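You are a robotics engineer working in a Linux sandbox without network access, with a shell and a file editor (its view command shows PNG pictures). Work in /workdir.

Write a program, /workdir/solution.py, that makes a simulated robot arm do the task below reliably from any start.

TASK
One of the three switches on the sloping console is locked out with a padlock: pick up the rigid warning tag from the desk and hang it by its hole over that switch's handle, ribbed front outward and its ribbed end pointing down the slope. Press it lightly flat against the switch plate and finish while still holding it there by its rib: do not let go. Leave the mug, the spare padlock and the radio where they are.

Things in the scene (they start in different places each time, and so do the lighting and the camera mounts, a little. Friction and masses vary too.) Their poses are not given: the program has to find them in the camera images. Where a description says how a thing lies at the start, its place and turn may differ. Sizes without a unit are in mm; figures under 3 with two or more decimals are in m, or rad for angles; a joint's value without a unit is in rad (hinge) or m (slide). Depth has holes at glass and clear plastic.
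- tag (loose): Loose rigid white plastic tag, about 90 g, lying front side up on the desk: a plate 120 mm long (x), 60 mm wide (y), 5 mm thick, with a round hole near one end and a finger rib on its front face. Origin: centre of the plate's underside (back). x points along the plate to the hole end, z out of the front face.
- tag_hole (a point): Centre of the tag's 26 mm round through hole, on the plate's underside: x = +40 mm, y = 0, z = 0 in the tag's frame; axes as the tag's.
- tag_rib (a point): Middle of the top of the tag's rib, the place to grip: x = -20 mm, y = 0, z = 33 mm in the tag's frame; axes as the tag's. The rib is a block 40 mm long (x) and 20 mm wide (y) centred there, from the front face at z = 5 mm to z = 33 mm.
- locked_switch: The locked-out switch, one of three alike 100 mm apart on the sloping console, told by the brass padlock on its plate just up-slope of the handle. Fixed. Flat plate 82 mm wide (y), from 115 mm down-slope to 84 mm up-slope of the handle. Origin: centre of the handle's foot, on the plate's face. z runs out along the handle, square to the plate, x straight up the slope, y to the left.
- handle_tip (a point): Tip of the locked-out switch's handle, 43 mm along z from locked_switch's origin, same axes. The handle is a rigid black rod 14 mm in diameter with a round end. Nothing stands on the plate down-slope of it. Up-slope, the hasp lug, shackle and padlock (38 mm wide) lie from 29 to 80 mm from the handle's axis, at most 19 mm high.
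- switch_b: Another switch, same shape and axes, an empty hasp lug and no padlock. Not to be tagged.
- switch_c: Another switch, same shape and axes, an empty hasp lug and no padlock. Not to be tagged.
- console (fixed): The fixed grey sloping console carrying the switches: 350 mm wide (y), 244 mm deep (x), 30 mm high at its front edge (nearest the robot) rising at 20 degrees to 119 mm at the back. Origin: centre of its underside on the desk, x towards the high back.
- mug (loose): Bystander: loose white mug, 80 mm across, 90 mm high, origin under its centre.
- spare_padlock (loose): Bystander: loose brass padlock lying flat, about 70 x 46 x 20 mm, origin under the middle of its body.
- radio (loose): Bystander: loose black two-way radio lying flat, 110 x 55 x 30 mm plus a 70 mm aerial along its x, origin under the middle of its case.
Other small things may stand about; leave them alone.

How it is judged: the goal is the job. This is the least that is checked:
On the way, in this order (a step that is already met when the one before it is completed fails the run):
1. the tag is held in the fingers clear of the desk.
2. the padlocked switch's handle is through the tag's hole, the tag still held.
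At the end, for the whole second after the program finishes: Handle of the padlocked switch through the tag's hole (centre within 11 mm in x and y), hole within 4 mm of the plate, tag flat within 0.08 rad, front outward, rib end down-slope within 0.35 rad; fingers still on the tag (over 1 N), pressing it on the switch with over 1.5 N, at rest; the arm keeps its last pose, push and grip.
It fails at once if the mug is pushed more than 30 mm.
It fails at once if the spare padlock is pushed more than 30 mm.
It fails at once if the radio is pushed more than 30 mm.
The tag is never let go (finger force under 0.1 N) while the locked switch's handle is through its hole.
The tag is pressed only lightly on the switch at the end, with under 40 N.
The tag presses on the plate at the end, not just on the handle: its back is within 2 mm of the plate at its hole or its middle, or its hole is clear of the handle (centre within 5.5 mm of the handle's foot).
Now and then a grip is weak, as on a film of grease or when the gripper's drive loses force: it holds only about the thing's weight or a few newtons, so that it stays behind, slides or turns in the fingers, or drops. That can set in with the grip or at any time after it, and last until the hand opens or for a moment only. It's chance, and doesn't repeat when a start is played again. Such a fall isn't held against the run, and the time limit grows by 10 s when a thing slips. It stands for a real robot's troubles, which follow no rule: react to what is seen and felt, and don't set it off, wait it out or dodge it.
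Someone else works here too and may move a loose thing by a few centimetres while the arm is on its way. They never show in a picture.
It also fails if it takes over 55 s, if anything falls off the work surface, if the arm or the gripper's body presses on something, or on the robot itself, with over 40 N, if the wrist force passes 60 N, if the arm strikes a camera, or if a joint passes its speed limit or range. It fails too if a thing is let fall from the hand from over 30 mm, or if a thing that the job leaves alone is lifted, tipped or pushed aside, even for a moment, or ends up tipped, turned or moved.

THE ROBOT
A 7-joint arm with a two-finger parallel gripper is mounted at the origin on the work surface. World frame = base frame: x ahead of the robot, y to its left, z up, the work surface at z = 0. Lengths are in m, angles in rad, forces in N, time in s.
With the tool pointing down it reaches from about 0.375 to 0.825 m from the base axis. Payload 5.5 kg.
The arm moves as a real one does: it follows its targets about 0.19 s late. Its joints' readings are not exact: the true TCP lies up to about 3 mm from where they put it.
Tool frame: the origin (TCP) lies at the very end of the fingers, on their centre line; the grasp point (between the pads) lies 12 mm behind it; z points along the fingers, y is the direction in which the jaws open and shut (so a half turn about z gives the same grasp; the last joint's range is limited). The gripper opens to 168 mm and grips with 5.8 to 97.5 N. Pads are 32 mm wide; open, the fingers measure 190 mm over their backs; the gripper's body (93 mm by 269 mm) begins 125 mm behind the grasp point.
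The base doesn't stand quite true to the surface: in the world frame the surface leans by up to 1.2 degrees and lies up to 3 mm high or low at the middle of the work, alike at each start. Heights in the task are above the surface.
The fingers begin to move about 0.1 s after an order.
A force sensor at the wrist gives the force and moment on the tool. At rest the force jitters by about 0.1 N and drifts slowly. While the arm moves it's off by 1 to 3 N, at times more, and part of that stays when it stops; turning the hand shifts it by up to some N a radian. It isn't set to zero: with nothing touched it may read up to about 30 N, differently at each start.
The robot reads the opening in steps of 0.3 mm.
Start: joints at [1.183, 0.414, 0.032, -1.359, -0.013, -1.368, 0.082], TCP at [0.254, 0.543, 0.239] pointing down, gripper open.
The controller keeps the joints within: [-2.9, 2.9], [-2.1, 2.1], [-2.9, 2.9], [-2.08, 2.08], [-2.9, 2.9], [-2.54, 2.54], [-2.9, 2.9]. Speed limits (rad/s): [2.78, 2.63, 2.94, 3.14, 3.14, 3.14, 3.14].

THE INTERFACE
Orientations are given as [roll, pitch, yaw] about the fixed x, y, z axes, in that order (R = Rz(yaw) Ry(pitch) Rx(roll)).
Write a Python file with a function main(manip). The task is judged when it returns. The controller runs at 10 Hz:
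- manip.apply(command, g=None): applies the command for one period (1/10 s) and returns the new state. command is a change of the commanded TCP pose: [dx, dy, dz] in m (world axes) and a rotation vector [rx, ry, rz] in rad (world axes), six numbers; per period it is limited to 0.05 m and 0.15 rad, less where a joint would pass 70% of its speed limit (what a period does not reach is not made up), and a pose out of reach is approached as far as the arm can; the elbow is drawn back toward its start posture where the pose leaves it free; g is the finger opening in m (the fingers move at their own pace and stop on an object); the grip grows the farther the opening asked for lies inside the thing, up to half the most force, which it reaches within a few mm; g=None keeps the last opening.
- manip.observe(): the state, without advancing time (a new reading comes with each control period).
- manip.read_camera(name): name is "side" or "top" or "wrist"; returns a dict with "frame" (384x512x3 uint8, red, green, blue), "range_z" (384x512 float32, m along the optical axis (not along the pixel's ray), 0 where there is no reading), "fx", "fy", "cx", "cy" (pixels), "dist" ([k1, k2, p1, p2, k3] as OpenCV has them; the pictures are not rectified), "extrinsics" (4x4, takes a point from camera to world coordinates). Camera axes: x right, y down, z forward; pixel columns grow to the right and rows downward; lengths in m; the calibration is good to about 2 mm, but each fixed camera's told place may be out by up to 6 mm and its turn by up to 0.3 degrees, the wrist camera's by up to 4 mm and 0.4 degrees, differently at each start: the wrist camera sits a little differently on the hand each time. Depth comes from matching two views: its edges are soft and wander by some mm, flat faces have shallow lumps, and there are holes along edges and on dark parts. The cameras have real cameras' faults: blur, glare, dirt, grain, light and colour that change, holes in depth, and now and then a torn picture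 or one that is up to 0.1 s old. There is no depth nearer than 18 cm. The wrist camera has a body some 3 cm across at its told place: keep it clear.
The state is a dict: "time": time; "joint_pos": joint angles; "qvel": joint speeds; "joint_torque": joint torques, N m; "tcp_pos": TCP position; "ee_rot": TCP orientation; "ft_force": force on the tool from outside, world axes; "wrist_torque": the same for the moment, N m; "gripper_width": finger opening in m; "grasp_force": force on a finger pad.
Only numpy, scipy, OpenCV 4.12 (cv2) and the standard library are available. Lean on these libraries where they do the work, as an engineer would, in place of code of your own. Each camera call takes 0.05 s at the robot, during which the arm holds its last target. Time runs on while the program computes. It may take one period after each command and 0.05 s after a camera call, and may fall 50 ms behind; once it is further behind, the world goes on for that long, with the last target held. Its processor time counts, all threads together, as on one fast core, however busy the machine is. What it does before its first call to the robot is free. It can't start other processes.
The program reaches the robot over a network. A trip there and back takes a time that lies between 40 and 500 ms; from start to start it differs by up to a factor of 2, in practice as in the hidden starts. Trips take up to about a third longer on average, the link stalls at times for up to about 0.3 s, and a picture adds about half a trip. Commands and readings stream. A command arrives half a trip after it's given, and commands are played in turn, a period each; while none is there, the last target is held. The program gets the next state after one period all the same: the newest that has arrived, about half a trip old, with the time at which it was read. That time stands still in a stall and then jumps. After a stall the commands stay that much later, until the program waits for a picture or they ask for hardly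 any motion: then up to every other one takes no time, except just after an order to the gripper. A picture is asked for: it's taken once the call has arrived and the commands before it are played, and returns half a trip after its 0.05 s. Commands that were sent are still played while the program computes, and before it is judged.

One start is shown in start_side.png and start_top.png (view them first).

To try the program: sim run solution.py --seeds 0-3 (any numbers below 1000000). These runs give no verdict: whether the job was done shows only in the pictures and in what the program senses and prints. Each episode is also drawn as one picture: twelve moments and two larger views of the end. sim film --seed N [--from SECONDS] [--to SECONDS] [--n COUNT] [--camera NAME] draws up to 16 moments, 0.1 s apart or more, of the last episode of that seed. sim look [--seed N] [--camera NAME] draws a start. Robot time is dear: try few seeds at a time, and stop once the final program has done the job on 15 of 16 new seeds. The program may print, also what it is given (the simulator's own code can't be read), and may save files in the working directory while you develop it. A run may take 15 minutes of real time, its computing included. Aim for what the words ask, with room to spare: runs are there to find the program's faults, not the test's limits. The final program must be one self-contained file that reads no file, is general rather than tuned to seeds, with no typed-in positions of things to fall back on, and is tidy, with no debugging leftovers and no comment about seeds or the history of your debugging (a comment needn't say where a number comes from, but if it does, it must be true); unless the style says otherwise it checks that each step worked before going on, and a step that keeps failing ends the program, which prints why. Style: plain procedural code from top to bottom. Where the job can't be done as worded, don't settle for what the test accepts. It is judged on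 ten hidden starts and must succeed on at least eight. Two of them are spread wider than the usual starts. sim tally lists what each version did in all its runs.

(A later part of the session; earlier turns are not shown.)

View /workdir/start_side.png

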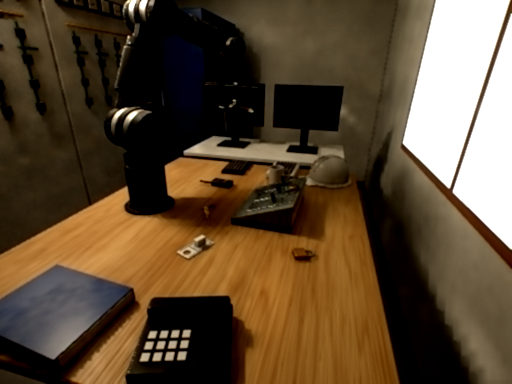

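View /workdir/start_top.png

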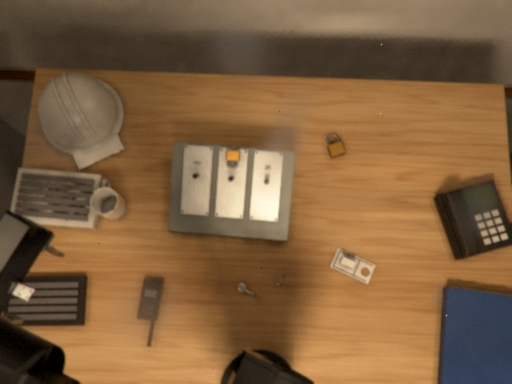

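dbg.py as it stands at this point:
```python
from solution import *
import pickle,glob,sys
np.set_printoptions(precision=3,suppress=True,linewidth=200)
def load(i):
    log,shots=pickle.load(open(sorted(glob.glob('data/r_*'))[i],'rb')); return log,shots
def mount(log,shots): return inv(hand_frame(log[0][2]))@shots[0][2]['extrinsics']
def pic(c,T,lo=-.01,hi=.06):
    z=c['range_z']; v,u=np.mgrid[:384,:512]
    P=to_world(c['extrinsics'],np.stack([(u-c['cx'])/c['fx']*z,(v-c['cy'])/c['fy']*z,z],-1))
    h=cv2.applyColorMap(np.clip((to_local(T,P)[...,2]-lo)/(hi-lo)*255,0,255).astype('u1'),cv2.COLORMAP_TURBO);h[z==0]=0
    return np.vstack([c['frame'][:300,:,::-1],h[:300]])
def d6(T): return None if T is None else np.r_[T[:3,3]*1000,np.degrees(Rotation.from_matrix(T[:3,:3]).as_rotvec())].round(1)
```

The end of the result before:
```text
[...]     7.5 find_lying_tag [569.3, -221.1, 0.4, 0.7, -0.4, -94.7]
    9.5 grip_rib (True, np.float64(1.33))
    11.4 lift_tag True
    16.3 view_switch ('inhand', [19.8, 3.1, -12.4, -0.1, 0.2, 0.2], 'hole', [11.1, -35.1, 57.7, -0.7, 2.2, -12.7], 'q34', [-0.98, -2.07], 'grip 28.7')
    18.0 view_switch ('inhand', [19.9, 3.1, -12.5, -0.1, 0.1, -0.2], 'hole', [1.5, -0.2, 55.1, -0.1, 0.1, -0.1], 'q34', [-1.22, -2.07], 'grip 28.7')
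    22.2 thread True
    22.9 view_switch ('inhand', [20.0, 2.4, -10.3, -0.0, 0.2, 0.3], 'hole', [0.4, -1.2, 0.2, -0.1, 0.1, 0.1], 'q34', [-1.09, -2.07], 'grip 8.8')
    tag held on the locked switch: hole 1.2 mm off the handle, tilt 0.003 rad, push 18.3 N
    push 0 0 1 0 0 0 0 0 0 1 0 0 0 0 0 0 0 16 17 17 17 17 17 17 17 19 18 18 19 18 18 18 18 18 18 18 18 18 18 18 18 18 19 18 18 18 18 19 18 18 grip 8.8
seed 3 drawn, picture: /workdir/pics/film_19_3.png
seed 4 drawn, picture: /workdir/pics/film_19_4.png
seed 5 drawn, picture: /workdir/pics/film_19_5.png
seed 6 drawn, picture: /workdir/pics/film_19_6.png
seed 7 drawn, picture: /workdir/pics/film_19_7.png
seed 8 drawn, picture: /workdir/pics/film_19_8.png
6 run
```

```bash
cd /workdir; python3 -c "
from dbg import *
for i in range(-6,0):
  log,shots=load(i); p=None
  print('\nRUN',i+9, 'end tcp',log[-1][2]['tcp_pos'])
  for c,g,s in log:
    k=(g and round(g,5),round(s['grasp_force']))
    if k!=p and (k[1] or (p and p[1])): print(round(s['time'],1),k,round(s['gripper_width']*1e3,2),end='; ')
    p=k
log,shots=load(-5); print()
for c,g,s in log:
  if 18.2<s['time']<21.5: print(round(s['time'],1),g,round(s['grasp_force'],1),(s['ft_force']-log[0][2]['ft_force']).round(1),s['tcp_pos'].round(4))
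log,shots=load(-2); p=log[0][2]['tcp_pos'].copy()
for c,g,s in log:
  p+=c[:3]
  if 10.5<s['time']<14: print(round(s['time'],1),p,s['tcp_pos'],s['joint_pos'].round(2))
"
```

```text

RUN 3 end tcp [ 0.572 -0.028  0.082]
9.9 (0.01979, 8) 19.98; 10.0 (None, 9) 19.98; 10.3 (None, 8) 19.98; 10.4 (0.01, 8) 19.98; 10.6 (0.01, 49) 19.98; 11.2 (None, 49) 19.98; 18.5 (0.01979, 49) 19.98; 18.7 (0.01979, 9) 19.98; 18.8 (0.01979, 8) 19.98; 20.8 (None, 8) 19.98; 
RUN 4 end tcp [0.499 0.109 0.08 ]
9.8 (0.01979, 8) 19.98; 9.9 (None, 8) 19.98; 10.3 (0.01, 8) 19.98; 10.5 (0.01, 49) 19.65; 11.1 (None, 49) 19.65; 19.8 (0.01979, 49) 19.65; 20.0 (0.01979, 26) 19.98; 20.1 (0.01979, 8) 19.98; 22.0 (None, 8) 19.98; 
RUN 5 end tcp [0.574 0.176 0.081]
10.4 (0.01979, 7) 19.98; 10.5 (None, 8) 19.98; 10.9 (0.01, 8) 19.98; 11.2 (0.01, 49) 19.98; 11.7 (None, 49) 19.98; 20.2 (0.01979, 49) 19.98; 20.5 (0.01979, 8) 19.98; 22.4 (None, 8) 19.98; 
RUN 6 end tcp [0.602 0.13  0.077]
8.9 (0.01979, 8) 19.98; 9.0 (None, 8) 19.98; 9.4 (0.01, 8) 19.98; 9.6 (0.01, 49) 19.98; 10.2 (None, 49) 19.98; 18.3 (0.01979, 49) 19.98; 18.6 (0.01979, 8) 19.98; 20.5 (0.01979, 16) 19.98; 20.6 (None, 19) 19.98; 20.7 (None, 22) 19.98; 20.8 (None, 23) 19.98; 20.9 (None, 24) 19.98; 21.9 (None, 25) 19.98; 22.6 (None, 24) 19.98; 22.8 (None, 23) 19.98; 23.1 (None, 22) 19.98; 23.4 (None, 21) 19.98; 23.6 (None, 20) 19.98; 24.0 (None, 21) 19.98; 
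RUN 7 end tcp [0.459 0.027 0.079]
7.8 (0.01979, 2) 19.98; 7.9 (None, 8) 19.98; 8.3 (0.01, 8) 19.98; 8.5 (0.01, 49) 19.98; 9.1 (None, 49) 19.98; 17.4 (0.01979, 49) 19.98; 17.6 (0.01979, 9) 19.98; 17.7 (0.01979, 8) 19.98; 19.7 (None, 8) 19.98; 
RUN 8 end tcp [0.456 0.095 0.078]
9.5 (0.01979, 9) 19.98; 9.6 (None, 9) 19.98; 10.0 (0.01, 9) 19.98; 10.2 (0.01, 49) 19.98; 10.4 (0.01, 34) 19.98; 10.5 (0.01, 29) 19.98; 10.8 (None, 29) 19.98; 20.1 (0.01979, 29) 19.98; 20.2 (0.01979, 23) 19.98; 20.3 (0.01979, 8) 19.98; 21.9 (0.01979, 9) 19.98; 22.3 (None, 9) 19.98; 
18.2 None 48.7 [ 0.6 -0.9 -0.6] [0.478 0.11  0.134]
18.3 None 48.7 [ 0.5 -1.5 -0.5] [0.479 0.111 0.133]
18.4 None 48.8 [ 0.7 -0.6 -0.5] [0.479 0.111 0.132]
18.5 None 48.7 [ 0.7 -0.8 -0.3] [0.48 0.11 0.13]
18.6 None 48.7 [ 0.6 -1.2 -0.5] [0.481 0.109 0.127]
18.7 None 48.8 [ 1.1 -1.  -0.4] [0.482 0.11  0.124]
18.8 None 48.7 [ 0.5 -0.6 -0.5] [0.484 0.11  0.12 ]
18.9 None 48.8 [ 0.4 -1.  -0.4] [0.485 0.11  0.117]
19.0 None 48.7 [ 0.5 -0.4 -0.4] [0.486 0.11  0.114]
19.1 None 48.7 [ 0.5 -0.9 -0.5] [0.487 0.11  0.111]
19.2 None 48.7 [ 0.3 -0.9 -0.8] [0.488 0.11  0.108]
19.3 None 48.7 [ 0.8 -0.9 -0.7] [0.49  0.11  0.105]
19.4 None 48.8 [ 1.1 -1.2 -0.2] [0.491 0.11  0.102]
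19.5 None 48.7 [ 0.5 -1.  -0.6] [0.492 0.11  0.099]
19.6 None 48.8 [ 0.8 -0.5 -0.4] [0.493 0.11  0.096]
19.7 None 48.8 [ 1.  -1.1 -0.4] [0.494 0.11  0.093]
19.8 0.019790000000000002 48.7 [ 0.8 -1.  -0.8] [0.495 0.109 0.09 ]
19.9 0.019790000000000002 48.7 [ 0.7 -1.  -0.7] [0.496 0.109 0.089]
20.0 0.019790000000000002 25.9 [ 1.  -0.9 -0.2] [0.496 0.109 0.088]
20.1 0.019790000000000002 7.8 [ 0.8 -0.5 -0.7] [0.496 0.109 0.087]
20.1 0.019790000000000002 7.8 [ 0.8 -0.4 -0.4] [0.496 0.11  0.087]
20.1 0.019790000000000002 7.8 [ 0.8 -0.4 -0.4] [0.496 0.11  0.087]
20.4 0.019790000000000002 7.8 [ 0.6 -0.7 -0.2] [0.497 0.11  0.086]
20.5 0.019790000000000002 7.8 [ 0.3 -0.8 -0.4] [0.497 0.11  0.086]
20.6 0.019790000000000002 7.8 [ 0.5 -1.  -0.2] [0.497 0.11  0.086]
20.7 0.019790000000000002 7.8 [ 0.7 -0.7 -0.3] [0.497 0.11  0.086]
20.8 0.019790000000000002 7.8 [ 0.7 -0.9 -0.4] [0.497 0.11  0.085]
20.9 0.019790000000000002 7.8 [ 0.7 -1.  -0.5] [0.497 0.109 0.085]
21.0 0.019790000000000002 7.8 [ 0.5 -1.2 -0.9] [0.497 0.109 0.085]
21.1 0.019790000000000002 7.8 [ 0.9 -1.1 -0.5] [0.498 0.109 0.084]
21.2 0.019790000000000002 7.8 [ 0.7 -1.  -0.5] [0.498 0.109 0.084]
21.3 0.019790000000000002 7.8 [ 0.7 -0.9 -0.5] [0.498 0.109 0.084]
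21.4 0.019790000000000002 7.8 [ 0.6 -0.8 -0.6] [0.498 0.109 0.083]
10.6 [ 0.439 -0.167  0.18 ] [ 0.439 -0.176  0.162] [-0.07  0.28 -0.27 -1.78  0.09 -1.08  0.25]
10.7 [ 0.442 -0.149  0.18 ] [ 0.438 -0.176  0.174] [-0.07  0.26 -0.27 -1.76  0.09 -1.11  0.26]
10.8 [ 0.445 -0.122  0.18 ] [ 0.439 -0.174  0.179] [-0.07  0.25 -0.26 -1.76  0.08 -1.12  0.26]
10.9 [ 0.447 -0.087  0.18 ] [ 0.44  -0.165  0.18 ] [-0.06  0.23 -0.25 -1.78  0.08 -1.11  0.26]
11.0 [ 0.446 -0.052  0.18 ] [ 0.441 -0.148  0.179] [-0.03  0.2  -0.24 -1.82  0.07 -1.07  0.27]
11.1 [ 0.443 -0.018  0.18 ] [ 0.444 -0.122  0.179] [ 0.02  0.14 -0.23 -1.89  0.05 -1.01  0.28]
11.2 [0.439 0.007 0.18 ] [ 0.446 -0.091  0.18 ] [ 0.1   0.08 -0.21 -1.97  0.01 -0.94  0.31]
11.3 [0.435 0.024 0.18 ] [ 0.445 -0.058  0.182] [ 0.21  0.03 -0.23 -2.03 -0.02 -0.89  0.34]
11.4 [0.433 0.032 0.18 ] [ 0.444 -0.039  0.182] [ 0.38  0.01 -0.33 -2.05 -0.04 -0.85  0.38]
11.4 [0.433 0.032 0.177] [ 0.444 -0.037  0.182] [ 0.4   0.01 -0.34 -2.05 -0.04 -0.84  0.38]
11.4 [0.433 0.032 0.17 ] [ 0.444 -0.037  0.182] [ 0.4   0.01 -0.34 -2.05 -0.04 -0.84  0.38]
11.7 [0.433 0.032 0.161] [ 0.435 -0.009  0.179] [ 0.9   0.04 -0.7  -2.07 -0.08 -0.78  0.48]
11.8 [0.433 0.032 0.151] [ 0.435 -0.005  0.179] [ 0.96  0.04 -0.74 -2.07 -0.09 -0.77  0.49]
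11.9 [0.433 0.032 0.145] [ 0.437 -0.005  0.178] [ 0.97  0.05 -0.75 -2.07 -0.09 -0.77  0.49]
11.9 [0.433 0.032 0.142] [ 0.438 -0.006  0.177] [ 0.98  0.06 -0.77 -2.07 -0.07 -0.76  0.49]
12.1 [0.433 0.032 0.142] [ 0.437 -0.008  0.169] [ 1.02  0.09 -0.83 -2.07 -0.02 -0.73  0.45]
12.2 [0.433 0.032 0.142] [ 0.436 -0.008  0.16 ] [ 1.05  0.14 -0.88 -2.07  0.04 -0.71  0.39]
12.3 [0.433 0.032 0.142] [ 0.435 -0.009  0.151] [ 1.07  0.19 -0.92 -2.07  0.11 -0.68  0.33]
12.4 [0.433 0.032 0.142] [ 0.435 -0.01   0.144] [ 1.08  0.23 -0.94 -2.07  0.17 -0.67  0.28]
12.7 [0.433 0.032 0.142] [ 0.437 -0.01   0.14 ] [ 1.08  0.25 -0.96 -2.07  0.21 -0.65  0.24]
12.8 [0.433 0.032 0.142] [ 0.437 -0.009  0.14 ] [ 1.08  0.25 -0.96 -2.07  0.22 -0.65  0.24]
12.9 [0.433 0.032 0.142] [ 0.437 -0.01   0.14 ] [ 1.09  0.26 -0.97 -2.07  0.22 -0.65  0.24]
13.0 [0.433 0.032 0.142] [ 0.437 -0.01   0.14 ] [ 1.09  0.26 -0.97 -2.07  0.22 -0.65  0.24]
13.1 [0.433 0.032 0.142] [ 0.437 -0.01   0.14 ] [ 1.09  0.26 -0.97 -2.07  0.22 -0.65  0.24]
13.2 [0.433 0.032 0.142] [ 0.437 -0.01   0.14 ] [ 1.09  0.26 -0.97 -2.07  0.22 -0.65  0.24]
13.3 [0.433 0.032 0.142] [ 0.437 -0.01   0.14 ] [ 1.09  0.26 -0.97 -2.07  0.22 -0.65  0.24]
13.8 [0.433 0.033 0.142] [ 0.437 -0.01   0.14 ] [ 1.09  0.26 -0.97 -2.07  0.22 -0.65  0.24]
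13.8 [0.433 0.035 0.141] [ 0.437 -0.01   0.14 ] [ 1.09  0.26 -0.97 -2.07  0.22 -0.65  0.24]
13.9 [0.434 0.039 0.141] [ 0.437 -0.009  0.139] [ 1.09  0.26 -0.97 -2.07  0.22 -0.65  0.23]
```

```bash
cd /workdir; python3 -c "
from dbg import *
for i in(-3,-6):
  log,shots=load(i); p=log[0][2]['tcp_pos'].copy(); E=hand_frame(log[-1][2]); t0=[s['time'] for c,g,s in log if g==LIGHT_GRIP][-1]
  z=[s for c,g,s in log if s['time']<t0-2][-1]
  for c,g,s in log:
    p+=c[:3]
    if t0-1<s['time']<t0+(4 if i==-3 else 2): print(round(s['time'],1),round(s['grasp_force'],1),((s['ft_force']-z['ft_force'])@E[:3,:3]).round(1),((s['wrist_torque']-z['wrist_torque'])@E[:3,:3]).round(2),(to_local(E,p)*1e3).round(2),(to_local(E,s['tcp_pos'])*1e3).round(2),s['qvel'].round(3))
"
```

```text
19.6 7.9 [-0.2  0.6  0.8] [-0.01  0.02 -0.01] [-0.76 -0.35  1.13] [-0.46 -0.1   2.9 ] [ 0.019  0.016 -0.027  0.009  0.027  0.008 -0.023]
19.7 7.8 [0.  0.5 0.8] [ 0.02 -0.    0.01] [-0.76 -0.35  0.74] [-0.47 -0.09  2.54] [ 0.019  0.016 -0.026  0.008  0.027  0.009 -0.022]
19.8 7.8 [-0.4  0.7  0.8] [-0.01  0.01 -0.  ] [-0.76 -0.35  0.36] [-0.46 -0.09  2.17] [ 0.018  0.016 -0.025  0.008  0.025  0.008 -0.021]
19.9 7.9 [-0.2  0.5  0.5] [-0.01  0.    0.  ] [-0.76 -0.35 -0.03] [-0.45 -0.08  1.76] [ 0.018  0.016 -0.025  0.009  0.026  0.008 -0.022]
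20.0 7.8 [-0.2  0.6  2.1] [-0.02  0.03  0.02] [-0.76 -0.35 -0.41] [-0.46 -0.09  1.37] [ 0.018  0.016 -0.024  0.009  0.025  0.008 -0.02 ]
20.1 7.9 [-3.4 -0.1 16. ] [-0.16  0.87 -0.  ] [-0.76 -0.35 -0.8 ] [-0.4  -0.06  1.2 ] [ 0.019  0.011 -0.024  0.01   0.026  0.001 -0.021]
20.2 7.9 [-2.6 -0.1 16. ] [-0.23  0.69  0.  ] [-0.76 -0.35 -1.18] [-0.34 -0.07  1.04] [ 0.017  0.013 -0.023  0.007  0.025  0.009 -0.021]
20.3 7.9 [-2.  -0.2 16. ] [-0.26  0.55  0.  ] [-0.76 -0.35 -1.47] [-0.2  -0.06  0.73] [ 0.015  0.016 -0.023  0.008  0.024  0.009 -0.02 ]
20.4 7.9 [-1.7 -0.7 16. ] [-0.3   0.42 -0.  ] [-0.76 -0.35 -1.66] [-0.09 -0.07  0.32] [ 0.014  0.016 -0.022  0.008  0.024  0.009 -0.02 ]
20.5 16.0 [-4.3  0.3 32.5] [-0.24  1.13  0.  ] [-0.76 -0.35 -1.76] [ 0.   -0.04  0.  ] [ 0.017  0.011 -0.021  0.011  0.024 -0.002 -0.019]
20.6 18.9 [-6.1 -0.5 37.3] [-0.45  1.59  0.01] [-0.76 -0.35 -1.76] [-0.01 -0.05 -0.01] [ 0.017  0.006 -0.021  0.007  0.023 -0.    -0.018]
20.7 22.2 [-8.2 -1.3 45.6] [-0.67  2.15  0.01] [-0.76 -0.35 -1.76] [ 0.   -0.06 -0.02] [ 0.017  0.008 -0.021  0.009  0.022 -0.002 -0.019]
20.8 23.1 [-8.7 -1.5 48.2] [-0.72  2.34  0.01] [-0.76 -0.35 -1.76] [-0.01 -0.04 -0.03] [ 0.016  0.007 -0.02   0.007  0.023  0.    -0.018]
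20.9 23.8 [-8.9 -1.6 49. ] [-0.73  2.38  0.02] [-0.76 -0.35 -1.76] [-0.   -0.06 -0.03] [ 0.016  0.007 -0.02   0.007  0.021  0.    -0.017]
21.4 24.1 [-9.4 -1.7 49.8] [-0.78  2.44  0.02] [-0.76 -0.35 -1.76] [-0.02 -0.04 -0.03] [ 0.    -0.001 -0.001  0.     0.002  0.    -0.001]
21.5 24.2 [-9.2 -1.8 49.6] [-0.77  2.44  0.02] [-0.76 -0.35 -1.76] [-0.02 -0.05 -0.03] [ 0.     0.001 -0.001 -0.     0.    -0.    -0.   ]
21.6 24.0 [-9.  -1.8 48.8] [-0.8   2.37  0.02] [-0.76 -0.35 -1.76] [-0.02 -0.05 -0.04] [ 0.005  0.002 -0.006  0.002  0.009 -0.    -0.007]
21.7 24.4 [-9.1 -1.5 49.3] [-0.74  2.43  0.04] [-0.76 -0.35 -1.76] [-0.03 -0.04 -0.04] [ 0.01   0.005 -0.013  0.004  0.014  0.    -0.012]
21.8 24.5 [-9.4 -1.7 49.8] [-0.77  2.48  0.02] [-0.76 -0.35 -1.76] [-0.01 -0.05 -0.03] [ 0.013  0.006 -0.016  0.005  0.017 -0.    -0.013]
21.9 24.5 [-9.4 -1.9 49.9] [-0.78  2.5   0.02] [-0.76 -0.35 -1.76] [-0.02 -0.06 -0.04] [ 0.013  0.006 -0.016  0.005  0.018  0.    -0.015]
22.0 24.6 [-9.6 -1.6 50. ] [-0.8   2.5   0.03] [-0.76 -0.35 -1.76] [-0.01 -0.07 -0.04] [ 0.013  0.006 -0.016  0.005  0.017  0.    -0.014]
22.1 24.6 [-9.5 -1.7 50. ] [-0.81  2.52  0.01] [-0.76 -0.35 -1.76] [-0.02 -0.05 -0.03] [ 0.012  0.006 -0.015  0.006  0.017 -0.    -0.014]
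22.2 24.6 [-9.5 -1.7 50.4] [-0.81  2.56  0.02] [-0.76 -0.35 -1.76] [-0.01 -0.03 -0.03] [ 0.012  0.006 -0.015  0.005  0.017 -0.    -0.014]
22.3 24.6 [-9.7 -1.8 50.6] [-0.83  2.57  0.02] [-0.76 -0.35 -1.7 ] [-0.03 -0.04 -0.04] [ 0.011  0.005 -0.015  0.005  0.016  0.001 -0.014]
22.4 24.7 [-9.8 -1.9 50.7] [-0.84  2.6   0.02] [-0.76 -0.35 -1.64] [-0.02 -0.04 -0.04] [ 0.011  0.005 -0.014  0.004  0.016  0.001 -0.013]
22.5 24.6 [-9.6 -1.9 50.3] [-0.85  2.57  0.03] [-0.76 -0.35 -1.58] [-0.02 -0.04 -0.03] [ 0.012  0.005 -0.014  0.005  0.015  0.    -0.013]
22.6 24.2 [-9.2 -1.8 47.9] [-0.83  2.47  0.02] [-0.76 -0.35 -1.52] [-0.02 -0.07 -0.03] [ 0.01   0.004 -0.013  0.004  0.015  0.    -0.013]
22.7 23.8 [-8.8 -1.9 45.9] [-0.81  2.33  0.01] [-0.76 -0.35 -1.46] [-0.03 -0.04 -0.03] [ 0.01   0.004 -0.013  0.005  0.015  0.    -0.012]
22.8 23.5 [-8.2 -1.7 43.6] [-0.79  2.2   0.03] [-0.76 -0.35 -1.4 ] [-0.01 -0.03 -0.02] [ 0.01   0.004 -0.012  0.004  0.014 -0.    -0.012]
22.9 23.1 [-7.8 -1.6 41.7] [-0.79  2.09  0.01] [-0.76 -0.35 -1.34] [-0.03 -0.03 -0.02] [ 0.011  0.004 -0.012  0.004  0.014  0.    -0.012]
23.0 22.7 [-7.4 -1.5 39.5] [-0.78  1.99  0.03] [-0.76 -0.35 -1.28] [-0.01 -0.04 -0.01] [ 0.01   0.004 -0.012  0.003  0.013  0.001 -0.011]
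23.1 22.4 [-7.  -1.6 37.4] [-0.78  1.87  0.02] [-0.76 -0.35 -1.22] [-0.04 -0.04 -0.02] [ 0.008  0.004 -0.011  0.003  0.012  0.    -0.009]
23.2 22.0 [-6.4 -1.3 35. ] [-0.73  1.75  0.01] [-0.76 -0.35 -1.16] [-0.02 -0.05 -0.01] [ 0.009  0.004 -0.011  0.003  0.012 -0.    -0.01 ]
23.3 21.6 [-6.1 -1.2 32.9] [-0.73  1.62  0.01] [-0.76 -0.35 -1.1 ] [-0.03 -0.03 -0.02] [ 0.009  0.004 -0.01   0.003  0.012  0.001 -0.01 ]
23.4 21.3 [-5.7 -1.3 30.7] [-0.72  1.52  0.01] [-0.76 -0.35 -1.04] [-0.03 -0.03 -0.01] [ 0.008  0.003 -0.01   0.003  0.012 -0.    -0.01 ]
23.5 20.8 [-5.  -1.2 28.4] [-0.69  1.41  0.01] [-0.76 -0.35 -0.98] [-0.02 -0.04 -0.  ] [ 0.008  0.002 -0.01   0.003  0.011  0.    -0.009]
23.6 20.4 [-4.7 -1.1 25.9] [-0.67  1.27  0.01] [-0.76 -0.35 -0.92] [-0.03 -0.04 -0.01] [ 0.008  0.003 -0.01   0.003  0.011 -0.001 -0.01 ]
23.7 20.1 [-4.2 -1.  23.9] [-0.67  1.15  0.02] [-0.76 -0.35 -1.1 ] [-0.04 -0.04  0.  ] [ 0.008  0.004 -0.009  0.003  0.011 -0.001 -0.008]
23.8 19.7 [-3.9 -1.  21.6] [-0.66  1.02  0.01] [-0.76 -0.35 -1.1 ] [-0.03 -0.03  0.  ] [ 0.007  0.003 -0.009  0.002  0.011  0.001 -0.009]
23.9 19.8 [-3.8 -0.9 22.5] [-0.64  1.05  0.01] [-0.76 -0.35 -1.1 ] [-0.03 -0.02  0.01] [ 0.007  0.003 -0.008  0.003  0.01   0.001 -0.008]
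24.0 20.5 [-4.9 -1.3 26.6] [-0.7   1.36  0.01] [-0.76 -0.35 -1.1 ] [-0.03 -0.03 -0.  ] [ 0.007  0.003 -0.008  0.003  0.01   0.    -0.008]
24.1 20.6 [-5.1 -1.3 27.1] [-0.73  1.39  0.01] [-0.76 -0.35 -1.1 ] [-0.04 -0.04 -0.  ] [ 0.007  0.003 -0.008  0.002  0.01  -0.001 -0.009]
19.8 8.2 [ 0.1 -0.5  0.3] [ 0.01 -0.01  0.  ] [-0.48  1.42  2.13] [-0.9   2.24  3.34] [-0.     0.009  0.    -0.     0.006  0.008 -0.005]
19.9 8.2 [0.4 0.1 0.2] [-0.01 -0.    0.02] [-0.48  1.42  1.74] [-0.97  2.29  2.93] [-0.     0.009 -0.    -0.001  0.007  0.009 -0.006]
20.0 8.2 [0.1 0.3 0.6] [ 0.02 -0.01  0.01] [-0.48  1.42  1.36] [-1.04  2.21  2.56] [-0.001  0.009 -0.007  0.     0.006  0.007 -0.006]
20.1 8.2 [-0.1  0.3  0.1] [-0.03 -0.02  0.  ] [-0.48  1.42  0.98] [-1.18  1.78  2.24] [ 0.     0.009 -0.006 -0.     0.006  0.008 -0.006]
20.2 7.7 [-2.1  0.7 10.5] [ 0.2   0.54 -0.01] [-0.48  1.42  0.6 ] [-1.06  1.6   1.96] [ 0.001  0.006 -0.003  0.007  0.005 -0.003 -0.005]
20.3 7.9 [-3.2  1.3 15.9] [0.3  0.75 0.03] [-0.49  1.42  0.21] [-0.82  1.5   1.87] [ 0.     0.004 -0.002  0.003  0.006  0.    -0.006]
20.4 7.9 [-3.   0.9 15.8] [0.15 0.67 0.03] [-0.49  1.42 -0.17] [-0.7   1.52  1.62] [-0.     0.008 -0.    -0.001  0.006  0.011 -0.005]
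20.5 7.9 [-2.5  0.4 15.7] [0.06 0.57 0.03] [-0.49  1.42 -0.46] [-0.54  1.51  1.27] [-0.     0.008 -0.     0.002  0.006  0.009 -0.005]
20.6 8.0 [-2.1  0.  15.8] [-0.02  0.49  0.01] [-0.49  1.42 -0.65] [-0.43  1.52  0.88] [-0.     0.009 -0.     0.001  0.005  0.01  -0.005]
20.7 8.0 [-1.8  0.1 16.2] [-0.04  0.41  0.  ] [-0.49  1.42 -0.74] [-0.32  1.51  0.56] [ 0.001  0.007 -0.     0.001  0.005  0.006 -0.006]
20.8 8.0 [-1.8  0.2 16.1] [0.02 0.37 0.  ] [-0.49  1.42 -0.74] [-0.23  1.51  0.3 ] [ 0.     0.005 -0.     0.001  0.005  0.004 -0.003]
20.9 8.0 [-1.3  0.8 16.1] [0.15 0.33 0.02] [-0.49  1.42 -0.74] [-0.19  1.5   0.12] [ 0.     0.004 -0.001  0.002  0.004  0.003 -0.003]
21.0 8.0 [-1.4  1.6 16. ] [0.36 0.29 0.03] [-0.49  1.42 -0.74] [-0.16  1.5   0.04] [ 0.     0.002 -0.001  0.001  0.004 -0.    -0.003]
21.1 8.0 [-1.7  2.5 17.2] [0.64 0.37 0.05] [-0.49  1.42 -0.74] [-0.16  1.5   0.  ] [-0.    -0.    -0.002  0.001  0.004 -0.001 -0.003]
21.5 8.0 [-0.9  2.9 16. ] [0.74 0.26 0.04] [-0.49  1.42 -0.74] [-0.08  1.3   0.01] [-0.    -0.    -0.    -0.001  0.     0.    -0.   ]
21.6 8.0 [-1.2  2.6 15.9] [0.74 0.25 0.06] [-0.49  1.42 -0.74] [-0.09  1.3   0.01] [-0.     0.     0.    -0.     0.001  0.    -0.   ]
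21.7 8.0 [-0.6  2.3 14.1] [0.61 0.13 0.05] [-0.49  1.42 -0.74] [-0.08  1.27  0.01] [ 0.    -0.    -0.001 -0.     0.     0.     0.   ]
21.8 7.9 [ 0.2  2.4 12.1] [ 0.57 -0.08  0.04] [-0.49  1.42 -0.74] [-0.07  1.17  0.01] [-0.     0.002 -0.003  0.002  0.001 -0.001 -0.002]
21.9 7.9 [-0.8  2.5 15.8] [0.71 0.19 0.04] [-0.49  1.42 -0.74] [-0.06  1.08 -0.  ] [-0.     0.001 -0.001  0.     0.001  0.001 -0.002]
22.0 7.9 [-0.6  2.7 14.7] [0.68 0.11 0.04] [-0.49  1.42 -0.74] [-0.03  0.99  0.01] [-0.     0.001 -0.002  0.002  0.002 -0.    -0.002]
22.1 7.9 [-0.3  2.4 14.5] [0.67 0.09 0.07] [-0.49  1.42 -0.74] [-0.02  0.91  0.01] [-0.     0.001 -0.002 -0.     0.002  0.001 -0.001]
22.2 7.9 [-0.6  2.4 14.4] [0.67 0.07 0.05] [-0.49  1.42 -0.74] [-0.01  0.8   0.  ] [ 0.     0.001 -0.003  0.     0.002  0.    -0.002]
22.3 7.9 [-0.1  2.4 14.2] [0.67 0.06 0.05] [-0.49  1.42 -0.74] [-0.    0.71  0.  ] [-0.     0.001 -0.001  0.001  0.001  0.001 -0.002]
22.4 7.9 [-0.1  2.3 13.5] [ 0.6  -0.01  0.06] [-0.49  1.42 -0.74] [0.   0.61 0.01] [-0.     0.001 -0.003  0.001  0.002 -0.001 -0.001]
22.5 7.9 [-0.1  2.4 13.9] [0.64 0.03 0.05] [-0.49  1.42 -0.74] [-0.01  0.53  0.  ] [-0.001  0.001 -0.002  0.001  0.002  0.    -0.002]
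22.6 7.9 [ 0.1  2.5 13.8] [0.67 0.01 0.05] [-0.49  1.42 -0.74] [-0.    0.48  0.01] [ 0.     0.001 -0.002  0.    -0.    -0.    -0.001]
```

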